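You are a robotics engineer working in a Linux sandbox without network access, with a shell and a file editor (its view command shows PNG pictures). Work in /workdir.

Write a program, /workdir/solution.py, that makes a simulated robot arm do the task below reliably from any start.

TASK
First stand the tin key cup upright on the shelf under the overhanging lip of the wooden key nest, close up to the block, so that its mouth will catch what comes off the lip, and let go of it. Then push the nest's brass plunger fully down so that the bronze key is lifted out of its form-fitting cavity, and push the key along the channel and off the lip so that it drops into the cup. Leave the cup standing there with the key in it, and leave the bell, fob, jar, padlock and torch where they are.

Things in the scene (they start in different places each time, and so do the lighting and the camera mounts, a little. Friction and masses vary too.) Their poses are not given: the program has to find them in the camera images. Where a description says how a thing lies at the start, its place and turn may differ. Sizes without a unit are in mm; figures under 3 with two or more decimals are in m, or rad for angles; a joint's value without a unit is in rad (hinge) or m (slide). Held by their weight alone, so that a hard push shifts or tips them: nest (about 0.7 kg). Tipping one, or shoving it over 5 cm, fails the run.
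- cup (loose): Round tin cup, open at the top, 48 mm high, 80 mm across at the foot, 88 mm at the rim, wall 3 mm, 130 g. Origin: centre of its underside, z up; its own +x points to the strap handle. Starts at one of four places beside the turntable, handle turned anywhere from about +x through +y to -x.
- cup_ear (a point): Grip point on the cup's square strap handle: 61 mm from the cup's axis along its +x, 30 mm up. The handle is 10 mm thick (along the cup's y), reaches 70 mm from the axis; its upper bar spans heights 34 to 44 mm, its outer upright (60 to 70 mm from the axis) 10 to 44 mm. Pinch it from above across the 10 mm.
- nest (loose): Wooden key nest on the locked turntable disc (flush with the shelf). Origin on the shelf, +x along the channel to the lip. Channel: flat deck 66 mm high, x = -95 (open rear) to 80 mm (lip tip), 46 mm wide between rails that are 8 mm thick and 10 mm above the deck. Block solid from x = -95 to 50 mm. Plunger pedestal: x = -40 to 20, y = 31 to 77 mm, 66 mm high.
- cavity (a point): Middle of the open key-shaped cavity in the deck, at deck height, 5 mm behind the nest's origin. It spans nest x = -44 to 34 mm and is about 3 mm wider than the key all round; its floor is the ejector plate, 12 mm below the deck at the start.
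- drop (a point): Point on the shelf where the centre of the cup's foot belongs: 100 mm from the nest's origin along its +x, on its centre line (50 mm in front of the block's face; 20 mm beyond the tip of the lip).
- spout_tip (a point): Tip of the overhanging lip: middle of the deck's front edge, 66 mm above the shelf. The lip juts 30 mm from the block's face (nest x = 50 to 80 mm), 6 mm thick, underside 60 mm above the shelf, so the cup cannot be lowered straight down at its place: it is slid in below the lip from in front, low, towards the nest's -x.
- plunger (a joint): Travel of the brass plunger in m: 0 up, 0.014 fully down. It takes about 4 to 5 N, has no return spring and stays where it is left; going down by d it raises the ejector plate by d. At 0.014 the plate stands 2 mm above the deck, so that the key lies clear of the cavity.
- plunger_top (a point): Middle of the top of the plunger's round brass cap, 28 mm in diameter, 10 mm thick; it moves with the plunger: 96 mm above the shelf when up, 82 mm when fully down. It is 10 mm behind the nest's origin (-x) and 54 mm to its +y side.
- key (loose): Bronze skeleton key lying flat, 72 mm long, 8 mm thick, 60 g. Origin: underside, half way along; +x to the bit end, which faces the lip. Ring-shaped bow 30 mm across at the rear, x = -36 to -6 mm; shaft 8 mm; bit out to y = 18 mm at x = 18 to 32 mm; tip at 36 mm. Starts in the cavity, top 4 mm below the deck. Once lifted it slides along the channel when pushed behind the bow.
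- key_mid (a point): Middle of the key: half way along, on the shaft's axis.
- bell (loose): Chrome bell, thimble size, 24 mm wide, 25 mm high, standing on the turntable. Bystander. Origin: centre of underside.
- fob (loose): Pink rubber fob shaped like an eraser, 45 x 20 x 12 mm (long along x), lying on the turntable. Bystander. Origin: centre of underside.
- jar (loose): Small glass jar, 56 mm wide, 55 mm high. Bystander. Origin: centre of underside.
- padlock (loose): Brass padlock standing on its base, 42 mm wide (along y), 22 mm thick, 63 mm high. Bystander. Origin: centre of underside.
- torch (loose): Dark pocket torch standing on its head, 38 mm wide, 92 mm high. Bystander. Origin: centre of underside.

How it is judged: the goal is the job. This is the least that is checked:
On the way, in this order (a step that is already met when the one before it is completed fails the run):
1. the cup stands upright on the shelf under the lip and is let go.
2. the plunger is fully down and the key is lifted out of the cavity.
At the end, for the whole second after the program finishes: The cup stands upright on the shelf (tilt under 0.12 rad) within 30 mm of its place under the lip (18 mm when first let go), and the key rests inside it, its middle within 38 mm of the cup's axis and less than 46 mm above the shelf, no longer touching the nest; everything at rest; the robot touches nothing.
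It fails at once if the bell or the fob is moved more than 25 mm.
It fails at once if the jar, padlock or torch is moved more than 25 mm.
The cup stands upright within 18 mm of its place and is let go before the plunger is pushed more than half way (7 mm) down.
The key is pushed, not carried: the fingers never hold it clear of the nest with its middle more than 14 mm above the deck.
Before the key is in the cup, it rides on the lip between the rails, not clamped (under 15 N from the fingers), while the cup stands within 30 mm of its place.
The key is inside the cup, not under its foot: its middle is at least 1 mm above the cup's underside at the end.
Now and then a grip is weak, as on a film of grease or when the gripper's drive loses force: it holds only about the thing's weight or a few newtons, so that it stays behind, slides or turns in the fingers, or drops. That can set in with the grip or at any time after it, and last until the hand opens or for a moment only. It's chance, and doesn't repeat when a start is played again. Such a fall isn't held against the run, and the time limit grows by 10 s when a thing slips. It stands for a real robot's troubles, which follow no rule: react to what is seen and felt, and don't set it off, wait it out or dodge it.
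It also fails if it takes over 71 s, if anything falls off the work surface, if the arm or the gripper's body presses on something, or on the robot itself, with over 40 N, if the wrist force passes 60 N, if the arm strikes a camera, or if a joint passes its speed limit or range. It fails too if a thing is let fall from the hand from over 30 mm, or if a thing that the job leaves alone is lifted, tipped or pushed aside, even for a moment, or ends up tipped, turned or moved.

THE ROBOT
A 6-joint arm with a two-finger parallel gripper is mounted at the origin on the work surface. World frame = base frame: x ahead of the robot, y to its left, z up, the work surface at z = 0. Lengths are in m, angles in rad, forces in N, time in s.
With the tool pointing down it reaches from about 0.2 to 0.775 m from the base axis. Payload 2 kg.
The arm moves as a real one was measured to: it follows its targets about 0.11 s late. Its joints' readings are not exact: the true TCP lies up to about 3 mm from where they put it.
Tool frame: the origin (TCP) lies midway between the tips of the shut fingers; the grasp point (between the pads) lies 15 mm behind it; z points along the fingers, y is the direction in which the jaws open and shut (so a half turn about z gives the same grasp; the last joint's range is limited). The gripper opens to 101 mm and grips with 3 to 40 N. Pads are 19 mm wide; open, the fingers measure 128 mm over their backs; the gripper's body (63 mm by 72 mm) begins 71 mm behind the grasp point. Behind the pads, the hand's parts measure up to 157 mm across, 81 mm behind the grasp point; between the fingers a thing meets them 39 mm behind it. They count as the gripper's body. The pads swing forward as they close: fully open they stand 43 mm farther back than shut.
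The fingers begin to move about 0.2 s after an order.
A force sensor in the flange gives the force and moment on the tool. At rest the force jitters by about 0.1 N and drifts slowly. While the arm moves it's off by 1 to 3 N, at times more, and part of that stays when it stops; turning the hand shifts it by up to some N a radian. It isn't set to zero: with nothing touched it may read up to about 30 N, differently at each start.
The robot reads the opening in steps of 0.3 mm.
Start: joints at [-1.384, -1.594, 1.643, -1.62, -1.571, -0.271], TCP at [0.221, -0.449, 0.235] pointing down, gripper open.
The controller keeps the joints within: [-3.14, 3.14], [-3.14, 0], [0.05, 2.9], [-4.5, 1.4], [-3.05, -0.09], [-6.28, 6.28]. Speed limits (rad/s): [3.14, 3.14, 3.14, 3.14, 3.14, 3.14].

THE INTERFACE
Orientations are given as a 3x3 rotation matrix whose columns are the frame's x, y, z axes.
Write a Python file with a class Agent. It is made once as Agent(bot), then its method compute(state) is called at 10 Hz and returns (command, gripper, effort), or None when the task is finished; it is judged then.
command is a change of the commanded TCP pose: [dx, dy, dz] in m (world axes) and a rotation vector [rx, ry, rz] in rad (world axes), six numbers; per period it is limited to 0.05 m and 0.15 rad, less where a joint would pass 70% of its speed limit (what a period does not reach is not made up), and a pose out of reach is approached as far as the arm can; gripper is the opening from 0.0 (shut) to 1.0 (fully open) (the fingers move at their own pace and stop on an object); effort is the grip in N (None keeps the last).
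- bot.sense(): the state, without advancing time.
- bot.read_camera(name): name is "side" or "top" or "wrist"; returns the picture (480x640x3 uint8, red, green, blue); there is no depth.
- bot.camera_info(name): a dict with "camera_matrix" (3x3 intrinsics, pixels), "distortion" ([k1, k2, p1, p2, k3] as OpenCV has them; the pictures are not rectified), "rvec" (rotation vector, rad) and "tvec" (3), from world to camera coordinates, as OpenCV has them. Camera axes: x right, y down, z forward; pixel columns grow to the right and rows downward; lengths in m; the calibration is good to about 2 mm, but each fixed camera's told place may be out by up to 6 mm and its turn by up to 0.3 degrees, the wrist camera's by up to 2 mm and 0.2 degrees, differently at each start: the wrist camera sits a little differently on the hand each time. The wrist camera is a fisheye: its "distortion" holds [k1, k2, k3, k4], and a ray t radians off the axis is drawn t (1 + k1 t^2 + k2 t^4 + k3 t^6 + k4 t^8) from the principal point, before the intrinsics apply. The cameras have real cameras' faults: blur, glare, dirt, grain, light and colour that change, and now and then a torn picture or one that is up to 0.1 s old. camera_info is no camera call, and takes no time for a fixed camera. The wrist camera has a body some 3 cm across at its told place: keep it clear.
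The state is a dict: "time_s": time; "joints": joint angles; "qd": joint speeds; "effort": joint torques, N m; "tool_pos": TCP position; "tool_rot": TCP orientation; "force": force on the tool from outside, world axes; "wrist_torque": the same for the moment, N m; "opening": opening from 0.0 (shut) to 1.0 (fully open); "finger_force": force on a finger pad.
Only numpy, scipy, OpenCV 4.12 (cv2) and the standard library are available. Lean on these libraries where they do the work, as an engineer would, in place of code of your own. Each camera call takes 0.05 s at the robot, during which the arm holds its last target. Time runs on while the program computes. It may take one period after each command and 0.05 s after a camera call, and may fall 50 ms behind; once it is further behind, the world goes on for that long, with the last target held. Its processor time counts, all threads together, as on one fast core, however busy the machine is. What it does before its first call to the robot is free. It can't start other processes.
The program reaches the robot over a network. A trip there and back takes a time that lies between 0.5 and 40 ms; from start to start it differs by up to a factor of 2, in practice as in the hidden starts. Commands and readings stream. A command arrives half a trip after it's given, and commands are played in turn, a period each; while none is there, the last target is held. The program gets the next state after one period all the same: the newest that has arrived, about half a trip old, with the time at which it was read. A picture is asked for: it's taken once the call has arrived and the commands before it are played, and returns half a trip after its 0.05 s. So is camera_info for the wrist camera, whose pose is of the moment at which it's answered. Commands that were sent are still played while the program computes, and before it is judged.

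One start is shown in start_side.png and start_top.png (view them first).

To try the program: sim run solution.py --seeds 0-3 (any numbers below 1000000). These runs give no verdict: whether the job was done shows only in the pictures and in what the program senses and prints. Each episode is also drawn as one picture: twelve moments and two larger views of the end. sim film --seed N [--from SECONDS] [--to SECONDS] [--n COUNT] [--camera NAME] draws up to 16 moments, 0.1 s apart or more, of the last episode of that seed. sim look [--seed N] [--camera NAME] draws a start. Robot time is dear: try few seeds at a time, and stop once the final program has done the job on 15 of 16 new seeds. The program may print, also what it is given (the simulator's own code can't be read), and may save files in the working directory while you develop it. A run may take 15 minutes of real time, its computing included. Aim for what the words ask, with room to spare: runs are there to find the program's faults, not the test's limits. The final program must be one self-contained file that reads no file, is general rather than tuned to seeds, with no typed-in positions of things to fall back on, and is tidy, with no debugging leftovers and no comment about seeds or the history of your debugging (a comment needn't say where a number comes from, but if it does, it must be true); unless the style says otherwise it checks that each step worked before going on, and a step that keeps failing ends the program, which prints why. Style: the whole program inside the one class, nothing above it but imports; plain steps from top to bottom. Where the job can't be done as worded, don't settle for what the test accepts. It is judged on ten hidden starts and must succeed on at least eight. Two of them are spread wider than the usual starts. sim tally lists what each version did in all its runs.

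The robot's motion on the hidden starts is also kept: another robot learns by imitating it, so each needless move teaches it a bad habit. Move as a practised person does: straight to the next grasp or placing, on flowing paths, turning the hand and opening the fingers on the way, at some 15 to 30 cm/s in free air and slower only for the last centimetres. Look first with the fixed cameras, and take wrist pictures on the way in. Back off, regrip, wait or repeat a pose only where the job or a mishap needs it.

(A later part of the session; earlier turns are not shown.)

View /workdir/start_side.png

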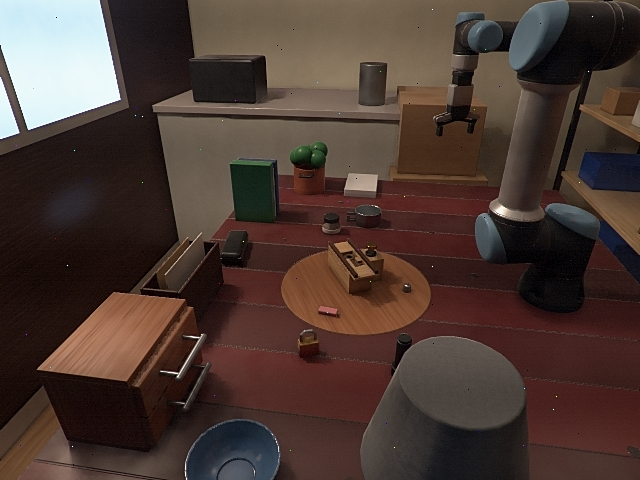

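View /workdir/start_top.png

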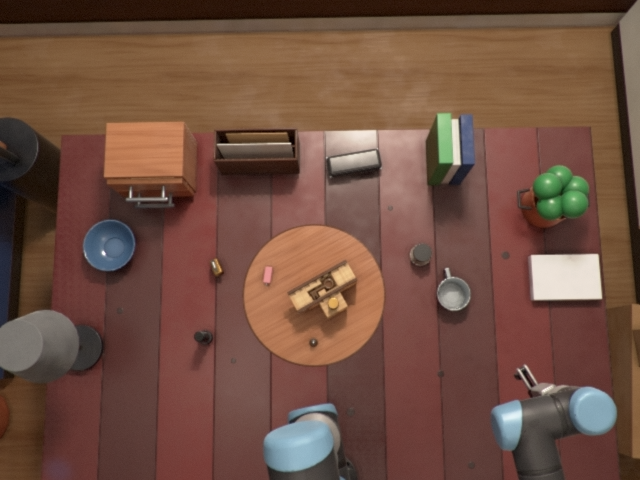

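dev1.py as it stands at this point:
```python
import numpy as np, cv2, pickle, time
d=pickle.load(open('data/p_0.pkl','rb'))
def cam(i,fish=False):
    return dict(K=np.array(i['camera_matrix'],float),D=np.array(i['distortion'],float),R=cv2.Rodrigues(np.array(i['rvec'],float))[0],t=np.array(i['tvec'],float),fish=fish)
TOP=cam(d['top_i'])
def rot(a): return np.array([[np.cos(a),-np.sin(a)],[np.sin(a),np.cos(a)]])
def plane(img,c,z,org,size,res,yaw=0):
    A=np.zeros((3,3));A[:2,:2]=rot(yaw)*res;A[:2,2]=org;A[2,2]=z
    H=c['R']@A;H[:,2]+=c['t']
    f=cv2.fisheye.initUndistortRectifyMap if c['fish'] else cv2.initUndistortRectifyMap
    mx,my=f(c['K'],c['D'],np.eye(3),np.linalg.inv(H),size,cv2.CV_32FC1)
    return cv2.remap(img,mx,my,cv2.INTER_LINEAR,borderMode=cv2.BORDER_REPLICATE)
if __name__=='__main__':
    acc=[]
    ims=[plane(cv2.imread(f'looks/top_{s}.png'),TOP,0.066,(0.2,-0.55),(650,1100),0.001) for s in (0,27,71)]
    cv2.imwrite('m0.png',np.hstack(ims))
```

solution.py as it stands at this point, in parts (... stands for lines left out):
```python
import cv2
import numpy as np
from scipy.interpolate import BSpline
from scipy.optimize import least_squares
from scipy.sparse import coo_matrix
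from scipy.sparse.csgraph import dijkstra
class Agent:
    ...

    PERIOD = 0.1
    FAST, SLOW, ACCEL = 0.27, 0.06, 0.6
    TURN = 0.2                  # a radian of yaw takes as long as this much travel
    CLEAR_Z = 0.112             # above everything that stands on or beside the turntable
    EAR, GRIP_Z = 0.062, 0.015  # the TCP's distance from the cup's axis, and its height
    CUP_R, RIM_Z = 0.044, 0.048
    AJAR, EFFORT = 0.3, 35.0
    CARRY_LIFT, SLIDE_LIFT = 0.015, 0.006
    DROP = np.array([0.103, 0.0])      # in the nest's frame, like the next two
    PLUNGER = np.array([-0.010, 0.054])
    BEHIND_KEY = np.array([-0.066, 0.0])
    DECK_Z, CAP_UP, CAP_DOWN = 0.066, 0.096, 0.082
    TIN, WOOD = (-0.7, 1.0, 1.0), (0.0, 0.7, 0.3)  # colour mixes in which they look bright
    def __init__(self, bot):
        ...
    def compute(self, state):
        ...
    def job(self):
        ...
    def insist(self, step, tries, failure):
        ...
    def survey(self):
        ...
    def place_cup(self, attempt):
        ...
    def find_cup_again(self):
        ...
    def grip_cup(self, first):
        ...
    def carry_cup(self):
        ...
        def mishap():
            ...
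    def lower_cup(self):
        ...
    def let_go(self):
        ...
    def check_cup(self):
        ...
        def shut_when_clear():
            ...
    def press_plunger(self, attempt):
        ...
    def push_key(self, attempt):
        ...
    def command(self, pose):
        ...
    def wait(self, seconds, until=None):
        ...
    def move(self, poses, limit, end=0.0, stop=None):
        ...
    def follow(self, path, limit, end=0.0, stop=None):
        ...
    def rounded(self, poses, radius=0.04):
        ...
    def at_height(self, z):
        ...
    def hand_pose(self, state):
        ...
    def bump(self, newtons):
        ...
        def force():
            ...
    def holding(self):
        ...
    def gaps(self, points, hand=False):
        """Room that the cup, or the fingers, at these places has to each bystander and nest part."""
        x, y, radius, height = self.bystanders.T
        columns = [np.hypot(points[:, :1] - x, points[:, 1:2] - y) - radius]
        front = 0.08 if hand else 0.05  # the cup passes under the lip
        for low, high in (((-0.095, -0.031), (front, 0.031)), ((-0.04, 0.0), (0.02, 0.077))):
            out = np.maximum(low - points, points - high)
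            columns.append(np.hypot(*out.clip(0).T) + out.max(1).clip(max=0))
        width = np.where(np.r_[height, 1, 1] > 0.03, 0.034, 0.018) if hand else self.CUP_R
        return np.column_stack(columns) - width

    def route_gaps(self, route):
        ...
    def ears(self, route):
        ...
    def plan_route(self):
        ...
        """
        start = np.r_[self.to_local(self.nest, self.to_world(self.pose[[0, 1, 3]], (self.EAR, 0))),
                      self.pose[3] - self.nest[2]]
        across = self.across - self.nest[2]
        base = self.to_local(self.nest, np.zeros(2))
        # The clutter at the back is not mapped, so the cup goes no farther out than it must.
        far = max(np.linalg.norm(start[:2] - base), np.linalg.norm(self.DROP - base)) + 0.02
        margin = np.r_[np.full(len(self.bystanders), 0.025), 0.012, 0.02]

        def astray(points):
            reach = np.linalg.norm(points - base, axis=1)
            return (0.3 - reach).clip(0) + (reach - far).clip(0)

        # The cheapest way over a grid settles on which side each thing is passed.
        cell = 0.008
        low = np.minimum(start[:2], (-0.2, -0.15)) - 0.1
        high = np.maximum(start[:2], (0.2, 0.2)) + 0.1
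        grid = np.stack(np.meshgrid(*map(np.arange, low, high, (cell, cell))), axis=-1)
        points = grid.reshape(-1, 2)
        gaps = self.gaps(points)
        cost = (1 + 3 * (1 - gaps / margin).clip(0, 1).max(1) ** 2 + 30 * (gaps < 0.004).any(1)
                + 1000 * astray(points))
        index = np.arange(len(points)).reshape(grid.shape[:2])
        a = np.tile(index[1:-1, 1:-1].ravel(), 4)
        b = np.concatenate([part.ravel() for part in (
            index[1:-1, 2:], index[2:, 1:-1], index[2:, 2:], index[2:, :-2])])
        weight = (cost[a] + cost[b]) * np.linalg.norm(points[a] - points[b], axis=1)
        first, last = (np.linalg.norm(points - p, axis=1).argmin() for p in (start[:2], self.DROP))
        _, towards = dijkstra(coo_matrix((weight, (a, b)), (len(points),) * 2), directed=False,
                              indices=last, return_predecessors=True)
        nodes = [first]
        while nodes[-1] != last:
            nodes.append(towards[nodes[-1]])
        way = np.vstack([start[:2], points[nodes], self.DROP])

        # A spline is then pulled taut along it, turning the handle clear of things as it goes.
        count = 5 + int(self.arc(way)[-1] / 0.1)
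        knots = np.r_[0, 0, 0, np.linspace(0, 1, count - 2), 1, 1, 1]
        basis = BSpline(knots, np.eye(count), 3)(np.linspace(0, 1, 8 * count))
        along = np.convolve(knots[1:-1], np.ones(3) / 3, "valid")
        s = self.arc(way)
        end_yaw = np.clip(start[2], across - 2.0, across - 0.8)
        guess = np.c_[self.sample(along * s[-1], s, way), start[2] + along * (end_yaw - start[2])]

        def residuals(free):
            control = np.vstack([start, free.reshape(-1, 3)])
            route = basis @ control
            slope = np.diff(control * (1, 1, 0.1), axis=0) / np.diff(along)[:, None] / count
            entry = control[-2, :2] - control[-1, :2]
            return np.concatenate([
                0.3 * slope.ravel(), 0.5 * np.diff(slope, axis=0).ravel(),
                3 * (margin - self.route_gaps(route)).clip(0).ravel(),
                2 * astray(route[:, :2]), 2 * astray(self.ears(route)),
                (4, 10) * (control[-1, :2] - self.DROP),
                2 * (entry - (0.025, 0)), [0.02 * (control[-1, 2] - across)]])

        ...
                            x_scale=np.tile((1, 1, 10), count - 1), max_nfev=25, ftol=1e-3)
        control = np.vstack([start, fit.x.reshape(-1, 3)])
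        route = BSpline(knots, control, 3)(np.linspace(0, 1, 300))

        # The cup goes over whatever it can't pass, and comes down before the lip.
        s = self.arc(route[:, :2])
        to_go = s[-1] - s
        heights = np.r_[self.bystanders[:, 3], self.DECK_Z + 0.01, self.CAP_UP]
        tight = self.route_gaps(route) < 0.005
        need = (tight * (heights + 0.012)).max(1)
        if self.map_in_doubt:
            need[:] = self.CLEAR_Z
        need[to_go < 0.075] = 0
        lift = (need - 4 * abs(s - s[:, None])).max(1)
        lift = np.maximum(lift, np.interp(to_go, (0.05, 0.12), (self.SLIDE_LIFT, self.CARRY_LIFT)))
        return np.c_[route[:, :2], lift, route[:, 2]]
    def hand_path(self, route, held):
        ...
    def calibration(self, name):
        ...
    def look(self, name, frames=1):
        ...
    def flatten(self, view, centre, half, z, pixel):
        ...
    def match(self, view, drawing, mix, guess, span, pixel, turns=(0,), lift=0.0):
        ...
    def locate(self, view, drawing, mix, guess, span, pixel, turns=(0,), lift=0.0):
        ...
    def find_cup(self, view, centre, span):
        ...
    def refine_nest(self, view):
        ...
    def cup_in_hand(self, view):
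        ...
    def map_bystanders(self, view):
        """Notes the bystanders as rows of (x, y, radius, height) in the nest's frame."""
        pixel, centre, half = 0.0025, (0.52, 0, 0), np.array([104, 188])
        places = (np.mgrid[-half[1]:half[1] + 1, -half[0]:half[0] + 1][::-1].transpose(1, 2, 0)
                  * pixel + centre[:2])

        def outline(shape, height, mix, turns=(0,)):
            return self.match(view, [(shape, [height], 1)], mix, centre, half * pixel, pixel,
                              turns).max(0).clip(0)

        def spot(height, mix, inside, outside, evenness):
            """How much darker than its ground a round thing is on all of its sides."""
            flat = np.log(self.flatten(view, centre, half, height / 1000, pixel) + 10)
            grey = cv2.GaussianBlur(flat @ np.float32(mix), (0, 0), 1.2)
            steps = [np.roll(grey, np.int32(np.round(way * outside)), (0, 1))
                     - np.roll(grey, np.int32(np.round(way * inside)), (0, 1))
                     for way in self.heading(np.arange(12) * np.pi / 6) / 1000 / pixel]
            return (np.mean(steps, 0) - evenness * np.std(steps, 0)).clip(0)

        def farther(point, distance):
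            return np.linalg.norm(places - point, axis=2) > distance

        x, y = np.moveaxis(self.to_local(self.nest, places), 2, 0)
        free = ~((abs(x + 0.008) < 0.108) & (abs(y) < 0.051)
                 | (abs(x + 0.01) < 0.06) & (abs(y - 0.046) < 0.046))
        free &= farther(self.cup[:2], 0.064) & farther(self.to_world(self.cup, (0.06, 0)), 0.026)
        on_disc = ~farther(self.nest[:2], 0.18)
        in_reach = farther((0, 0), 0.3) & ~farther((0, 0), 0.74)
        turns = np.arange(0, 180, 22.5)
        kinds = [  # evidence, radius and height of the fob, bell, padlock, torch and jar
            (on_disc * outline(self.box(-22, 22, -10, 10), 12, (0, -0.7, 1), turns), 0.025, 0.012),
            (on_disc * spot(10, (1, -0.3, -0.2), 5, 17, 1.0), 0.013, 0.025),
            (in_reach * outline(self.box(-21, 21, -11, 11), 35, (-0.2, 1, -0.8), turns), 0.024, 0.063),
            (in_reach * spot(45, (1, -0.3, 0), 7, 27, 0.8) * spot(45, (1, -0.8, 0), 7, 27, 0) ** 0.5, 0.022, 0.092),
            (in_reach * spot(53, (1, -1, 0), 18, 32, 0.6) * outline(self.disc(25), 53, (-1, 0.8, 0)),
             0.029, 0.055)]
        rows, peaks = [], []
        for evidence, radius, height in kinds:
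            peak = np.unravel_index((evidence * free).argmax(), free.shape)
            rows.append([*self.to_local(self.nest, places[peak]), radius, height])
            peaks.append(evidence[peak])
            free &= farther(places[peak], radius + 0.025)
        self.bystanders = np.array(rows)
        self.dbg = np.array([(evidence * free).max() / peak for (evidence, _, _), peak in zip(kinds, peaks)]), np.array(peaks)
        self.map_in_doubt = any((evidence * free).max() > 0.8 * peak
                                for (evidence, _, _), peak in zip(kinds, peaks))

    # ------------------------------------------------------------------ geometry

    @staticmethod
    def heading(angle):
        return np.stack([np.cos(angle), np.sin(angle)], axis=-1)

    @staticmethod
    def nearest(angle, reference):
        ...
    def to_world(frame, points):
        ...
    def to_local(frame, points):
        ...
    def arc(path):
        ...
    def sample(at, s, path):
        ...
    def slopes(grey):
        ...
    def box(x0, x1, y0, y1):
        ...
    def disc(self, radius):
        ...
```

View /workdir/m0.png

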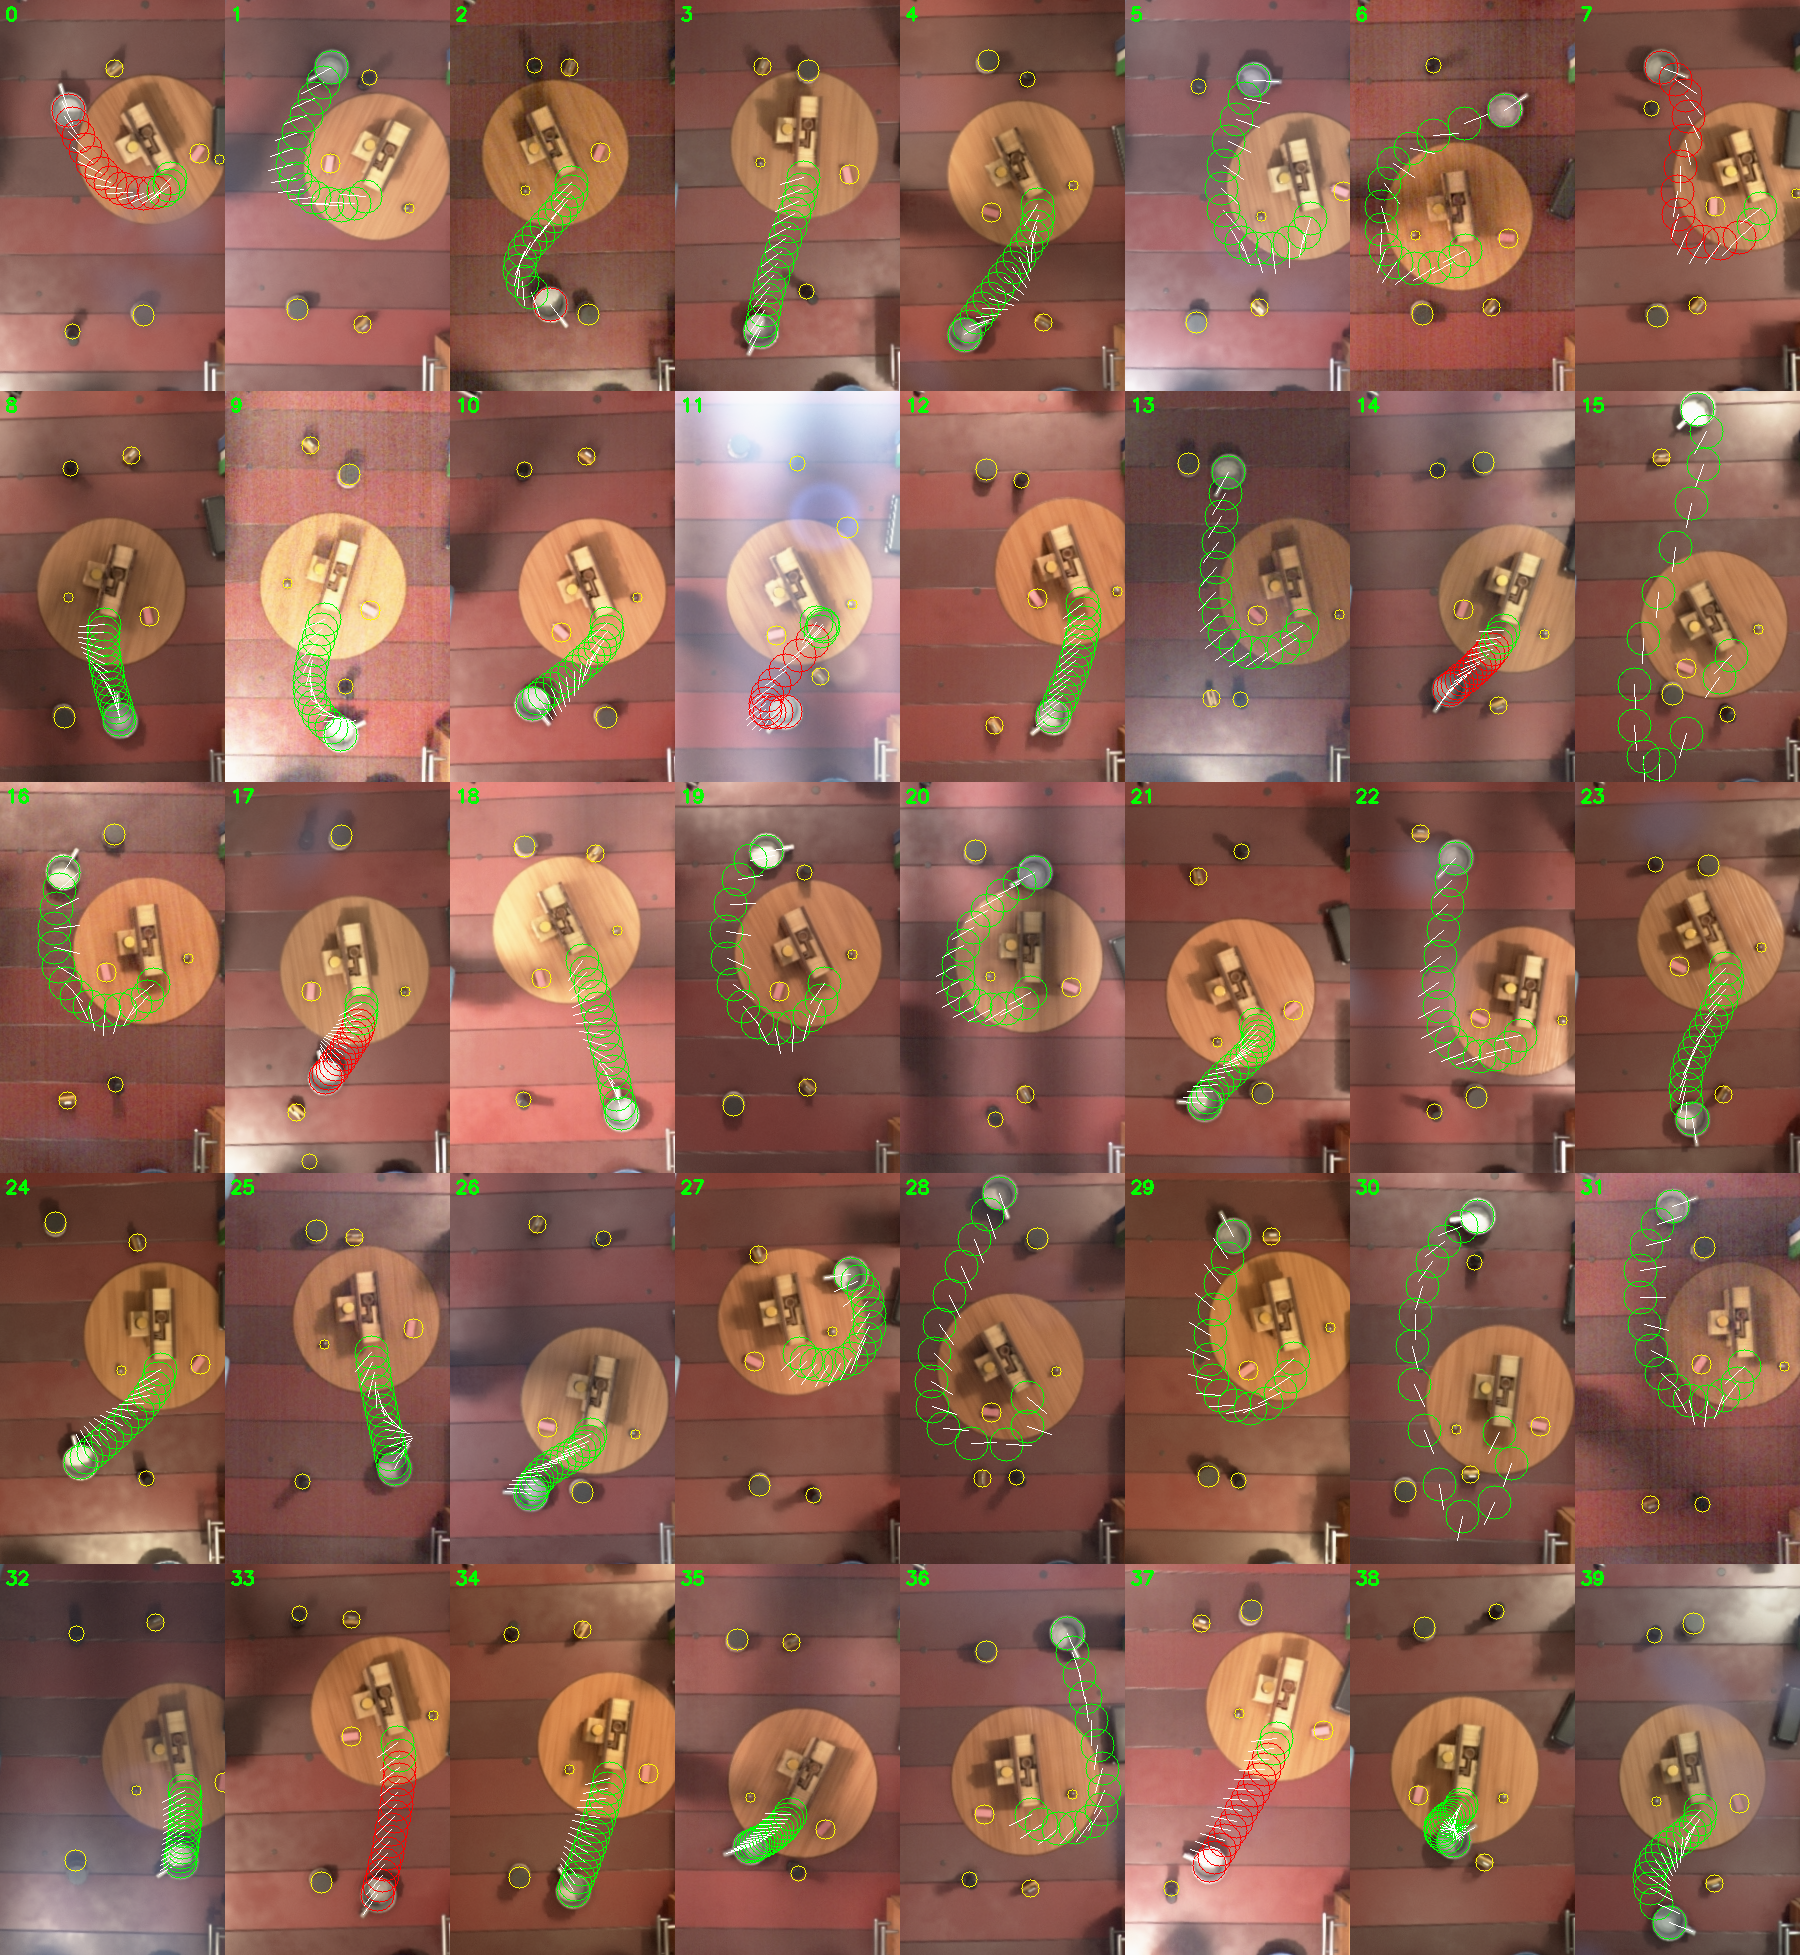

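```bash
cd /workdir; cat > dev8.py <<'E'
from dev1 import *
L,tr=pickle.load(open('data/h_2.pkl','rb')); o=[]
L2,_=pickle.load(open('data/h_4.pkl','rb'))
for l in (L[3],L[4],L2[3]):
  for X in (0.012,):
    c=cam(l['info'],True); st=l['st']; R=st['tool_rot']; res=.00025
    A=np.c_[R[:,1]*res,R[:,2]*res,st['tool_pos']+R@[X,-.07,-.11]]
    H=c['R']@A;H[:,2]+=c['t']
    mx,my=cv2.fisheye.initUndistortRectifyMap(c['K'],c['D'],np.eye(3),np.linalg.inv(H),(560,500),cv2.CV_32FC1)
    v=cv2.remap(l['img'],mx,my,cv2.INTER_CUBIC)[...,::-1].copy()
    for k in range(0,560,40): cv2.line(v,(k,0),(k,500),(0,200,0) if k!=280 else (255,0,0),1); cv2.line(v,(0,k),(560,k),(0,200,0) if k!=440 else (255,0,0),1)
    o.append(v)
cv2.imwrite('m0.png',np.hstack(o))
NC=pickle.load(open('nc.pkl','rb')); TH=pickle.load(open('things.pkl','rb'))
for k in ('bell','fob'):
  P=np.array([rot(n[3]).T@(t[k][0]-n[1:3]) for (n,c),t in zip(NC,TH)]); print(k,P.min(0),P.max(0),np.abs(P[:,1]).min(),np.hypot(P[:,0]-.025,P[:,1]).max())
for k in ('lock','torch','jar'):
  print(k,np.sort([np.linalg.norm(t[k][0]-np.array(c[1:3])-.062*rot(c[3])[:,0]) for (n,c),t in zip(NC,TH)])[:6],np.sort([np.linalg.norm(t[k][0]-np.array(c[1:3])) for (n,c),t in zip(NC,TH)])[:4],np.sort([np.linalg.norm(t[k][0]-n[1:3]-.1*rot(n[3])[:,0]) for (n,c),t in zip(NC,TH)])[:6])
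E
python3 dev8.py
```

View /workdir/m0.png

```text
bell [ 0.04136459 -0.11424867] [0.11340337 0.12105347] 0.08992785792574941 0.14306482237480622
fob [ 0.04843566 -0.12033551] [0.11475425 0.11845633] 0.0903245133887595 0.14154527703687111
lock [0.09275673 0.09436475 0.097424   0.09833442 0.10501905 0.11032168] [0.09154917 0.095      0.09762812 0.10065411] [0.12864368 0.13771487 0.15934569 0.15968615 0.16346326 0.17154319]
torch [0.07195695 0.08755141 0.09573867 0.09796801 0.10841349 0.11440398] [0.0862047  0.09303897 0.09823441 0.10550474] [0.14184777 0.14936941 0.1500473  0.15284708 0.17638625 0.18003039]
jar [0.06373333 0.07009751 0.07311798 0.07856885 0.0890806  0.09357402] [0.09823441 0.10198039 0.10735455 0.11858541] [0.08211394 0.08762128 0.14591008 0.1507285  0.15523281 0.17005003]
```

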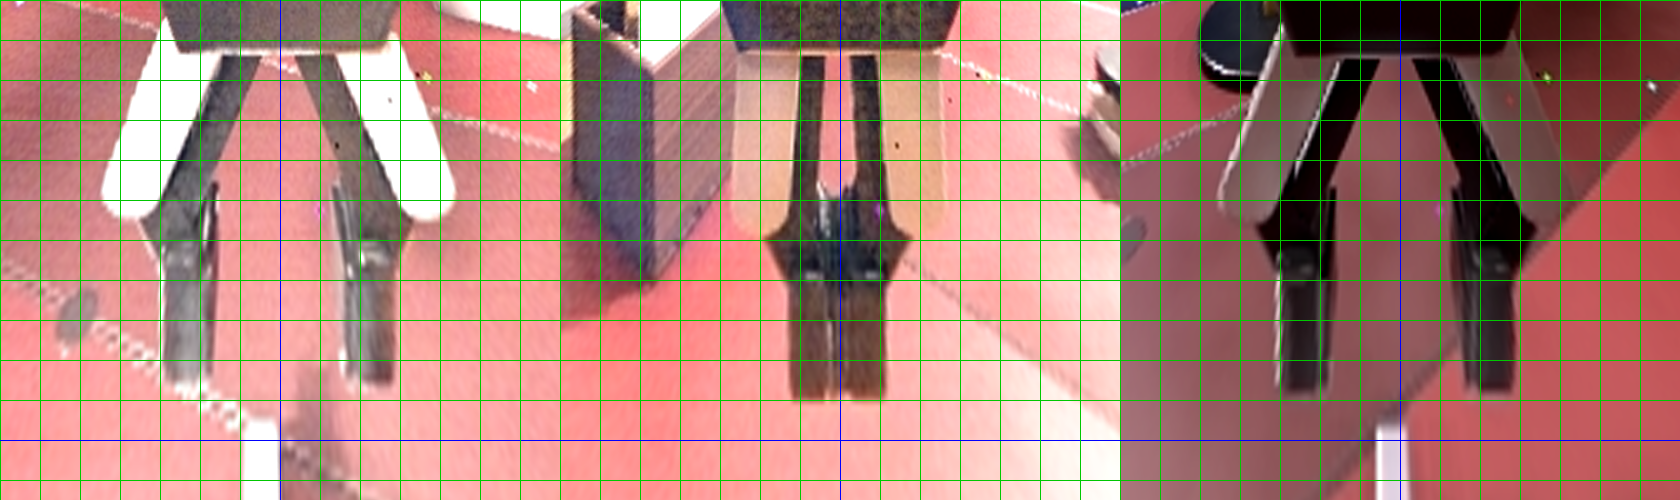

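```bash
cd /workdir; python3 - <<'E'
s=open('solution.py').read()
def rep(a,b):
    global s
    assert s.count(a)==1,a
    s=s.replace(a,b)
rep("AJAR, EFFORT = 0.3,","AJAR, EFFORT = 0.24,")
rep("""        width = np.where(np.r_[height, 1, 1] > 0.03, 0.034, 0.018) if hand else self.CUP_R
        return np.column_stack(columns) - width
""","""        fingers = np.interp(np.r_[height, 1, 1], (0.05, 0.075), (0.021, 0.035))  # wider higher up
        return np.column_stack(columns) - (fingers if hand else self.CUP_R)
""")
rep("""        margin = np.r_[np.full(len(self.bystanders), 0.025), 0.012, 0.02]
""","""        margin = np.r_[np.full(len(self.bystanders), 0.025), 0.012, 0.02]
        heights = np.r_[self.bystanders[:, 3], self.DECK_Z + 0.01, self.CAP_UP]
""")
rep("""        cost = (1 + 3 * (1 - gaps / margin).clip(0, 1).max(1) ** 2 + 30 * (gaps < 0.004).any(1)
                + 1000 * astray(points))
""","""        hop = np.r_[3 + 40 * heights[:-2], 100, 100]
        behind_nest = (points @ base < 0) & (abs(points @ (base[1], -base[0])) < 0.01)
        cost = (1 + 2 * (1 - gaps / margin).clip(0, 1).max(1) ** 2 + ((gaps < 0.008) * hop).max(1)
                + 1000 * astray(points) + 100 * behind_nest)
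""")
rep("""        way = np.vstack([start[:2], points[nodes], self.DROP])
""","""        way = np.vstack([start[:2], points[nodes], self.DROP])
        hopped = np.r_[self.gaps(way)[:, :-2].min(0) < -0.004, False, False]
""")
rep("""                3 * (margin - self.route_gaps(route)).clip(0).ravel(),
""","""                3 * ((margin - self.route_gaps(route)).clip(0) * heeded).ravel(),
""")
rep("""
        def residuals(free):""","""        heeded = ~hopped | (np.linalg.norm(basis @ guess[:, :2] - self.DROP, axis=1) < 0.06)[:, None]

        def residuals(free):""")
rep("""        heights = np.r_[self.bystanders[:, 3], self.DECK_Z + 0.01, self.CAP_UP]
        tight = self.route_gaps(route) < 0.005
""","""        tight = self.route_gaps(route) < np.where(hopped, 0.015, 0.004)
""")
rep("on_disc = ~farther(self.nest[:2], 0.18)","on_disc = ~farther(self.to_world(self.nest, (0.025, 0)), 0.16)")
a=s.index("        rows, peaks = [], []"); b=s.index("    # ------------------------------------------------------------------ geometry")
s=s[:a]+'''        rows, peaks = [], []
        for kind in 2 * list(range(len(kinds))):  # a close runner-up is steered clear of as well
            evidence, radius, height = kinds[kind]
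            at = np.unravel_index((evidence * free).argmax(), free.shape)
            peaks.append(evidence[at])
            if evidence[at] >= 0.75 * peaks[kind]:
                rows.append([*self.to_local(self.nest, places[at]), radius, height])
                free &= farther(places[at], radius + 0.025)
        self.bystanders = np.array(rows)
        self.dbg = np.array(peaks[:5]),
        self.map_in_doubt = min(peaks[:len(kinds)]) < 0.03

'''+s[b:]
open('solution.py','w').write(s)
E
sed -i 's/g\[:,:5\]/g[:,:-2]/; s/g\[:,5:\]/g[:,-2:]/; s/,.gap.,/,len(a.bystanders),"gap",/' off.py
OMP_NUM_THREADS=1 python3 off.py 0 40 | grep -v 'lift 15.0  $'; cp m0.png m1.png; OMP_NUM_THREADS=1 python3 off.py 40 80
```

View /workdir/m0.png

```text
3 0.12 0.03 [0.74 0.19 0.72 0.19 0.11] 5 gap 25.0 10.0 end [104.   0.] lift 15.0   torch 0.014
11 0.13 0.03 [0.66 0.1  0.69 0.03 0.02] 7 gap 7.0 9.0 end [103.  -1.] lift 112.0 DOUBT 
15 0.12 0.16 [0.76 0.17 0.76 0.19 0.13] 5 gap -52.0 9.0 end [104.  -0.] lift 24.0  
17 0.12 0.02 [0.81 0.24 0.82 0.03 0.06] 6 gap 46.0 10.0 end [104.   0.] lift 112.0 DOUBT  torch 0.809 jar 0.091
30 0.11 0.09 [0.76 0.2  0.7  0.22 0.16] 5 gap -35.0 9.0 end [103.  -0.] lift 37.0  
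32 0.13 0.02 [0.6  0.24 0.65 0.09 0.02] 5 gap 33.0 10.0 end [104.   0.] lift 112.0 DOUBT 
33 0.12 0.03 [0.81 0.23 0.73 0.06 0.16] 6 gap 38.0 10.0 end [104.   0.] lift 15.0   torch 0.358
34 0.12 0.02 [0.77 0.2  0.76 0.15 0.15] 5 gap 24.0 10.0 end [104.  -0.] lift 15.0   torch 0.008
37 0.12 0.03 [0.81 0.2  0.7  0.15 0.11] 5 gap 32.0 10.0 end [104.   0.] lift 15.0   torch 0.007
40 0.13 0.02 [0.8  0.21 0.78 0.14 0.12] 5 gap 24.0 10.0 end [104.  -0.] lift 15.0  
41 0.12 0.05 [0.73 0.21 0.68 0.1  0.07] 5 gap 25.0 10.0 end [104.   0.] lift 15.0  
42 0.13 0.05 [0.8  0.17 0.69 0.22 0.1 ] 5 gap 17.0 10.0 end [104.   0.] lift 15.0  
43 0.12 0.05 [0.79 0.24 0.78 0.17 0.13] 5 gap 24.0 10.0 end [104.   0.] lift 15.0  
44 0.12 0.03 [0.72 0.19 0.67 0.2  0.11] 5 gap 31.0 10.0 end [104.  -0.] lift 15.0  
45 0.12 0.08 [0.79 0.11 0.76 0.19 0.16] 5 gap 24.0 10.0 end [104.   0.] lift 15.0  
46 0.12 0.03 [0.77 0.09 0.77 0.14 0.15] 5 gap 34.0 10.0 end [104.   0.] lift 15.0  
47 0.12 0.04 [0.76 0.01 0.73 0.16 0.1 ] 5 gap 25.0 10.0 end [104.   0.] lift 112.0 DOUBT  bell 0.259
48 0.12 0.09 [0.8  0.21 0.75 0.13 0.13] 5 gap 25.0 10.0 end [104.   0.] lift 15.0  
49 0.12 0.09 [0.77 0.23 0.76 0.2  0.17] 5 gap 23.0 10.0 end [104.   0.] lift 15.0  
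50 0.12 0.04 [0.81 0.11 0.73 0.19 0.13] 5 gap 25.0 10.0 end [104.   0.] lift 15.0  
51 0.12 0.10 [0.78 0.19 0.79 0.14 0.18] 5 gap 25.0 10.0 end [104.   0.] lift 15.0  
52 0.12 0.04 [0.79 0.17 0.71 0.17 0.11] 5 gap 25.0 10.0 end [104.   0.] lift 15.0  
53 0.12 0.05 [0.78 0.19 0.81 0.17 0.11] 5 gap 25.0 10.0 end [104.   0.] lift 15.0   torch 0.020
54 0.12 0.03 [0.79 0.13 0.76 0.16 0.21] 5 gap 21.0 10.0 end [104.   0.] lift 15.0  
55 0.12 0.05 [0.75 0.17 0.76 0.13 0.09] 5 gap 21.0 10.0 end [104.   0.] lift 15.0  
56 0.12 0.06 [0.84 0.07 0.82 0.17 0.12] 5 gap 25.0 10.0 end [104.   0.] lift 15.0  
57 0.12 0.09 [0.82 0.2  0.79 0.17 0.1 ] 5 gap 4.0 7.0 end [101.  -1.] lift 15.0  
58 0.12 0.02 [0.75 0.16 0.73 0.26 0.1 ] 5 gap 24.0 10.0 end [104.  -0.] lift 15.0  
59 0.12 0.06 [0.75 0.24 0.73 0.18 0.09] 5 gap 25.0 10.0 end [104.   0.] lift 15.0  
60 0.12 0.02 [0.74 0.22 0.71 0.15 0.17] 5 gap 26.0 10.0 end [104.   0.] lift 15.0  
61 0.12 0.06 [0.77 0.23 0.67 0.24 0.13] 5 gap 25.0 10.0 end [104.   0.] lift 15.0  
62 0.12 0.03 [0.71 0.12 0.72 0.11 0.1 ] 5 gap 25.0 10.0 end [104.   0.] lift 15.0  
63 0.12 0.05 [0.84 0.23 0.78 0.25 0.14] 5 gap 25.0 10.0 end [104.   0.] lift 15.0  
64 0.12 0.07 [0.79 0.15 0.79 0.11 0.1 ] 5 gap 23.0 10.0 end [104.  -0.] lift 15.0  
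65 0.12 0.08 [0.62 0.16 0.42 0.2  0.12] 5 gap 25.0 10.0 end [104.   0.] lift 15.0  
66 0.12 0.14 [0.75 0.07 0.72 0.17 0.18] 5 gap 23.0 10.0 end [104.   0.] lift 15.0  
67 0.12 0.04 [0.78 0.18 0.68 0.22 0.12] 5 gap 20.0 10.0 end [104.   0.] lift 15.0  
68 0.12 0.09 [0.74 0.17 0.74 0.19 0.12] 5 gap -30.0 -1.0 end [98.  3.] lift 37.0  
69 0.12 0.05 [0.62 0.23 0.54 0.16 0.1 ] 5 gap 24.0 10.0 end [104.  -0.] lift 15.0   torch 0.020
70 0.12 0.08 [0.81 0.19 0.81 0.18 0.13] 5 gap 25.0 10.0 end [104.   0.] lift 15.0   torch 0.013
71 0.12 0.10 [0.75 0.2  0.77 0.17 0.13] 5 gap 16.0 4.0 end [98.  2.] lift 15.0  
72 0.12 0.06 [0.71 0.23 0.61 0.16 0.07] 5 gap 32.0 10.0 end [104.   0.] lift 15.0  
73 0.12 0.02 [0.77 0.19 0.69 0.2  0.11] 5 gap 30.0 10.0 end [104.   0.] lift 14.0  
74 0.12 0.02 [0.63 0.17 0.65 0.15 0.09] 5 gap 25.0 10.0 end [104.  -0.] lift 15.0  
75 0.12 0.02 [0.74 0.14 0.71 0.17 0.08] 5 gap 31.0 10.0 end [104.   0.] lift 15.0  
76 0.12 0.03 [0.48 0.18 0.5  0.08 0.04] 6 gap 19.0 10.0 end [104.  -0.] lift 15.0   torch 0.014
77 0.12 0.08 [0.79 0.2  0.77 0.14 0.11] 5 gap 25.0 10.0 end [104.   0.] lift 15.0  
78 0.12 0.02 [0.77 0.21 0.77 0.08 0.12] 5 gap 32.0 10.0 end [104.  -0.] lift 15.0  
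79 0.12 0.02 [0.78 0.08 0.72 0.15 0.15] 5 gap 45.0 10.0 end [104.   0.] lift 15.0
```

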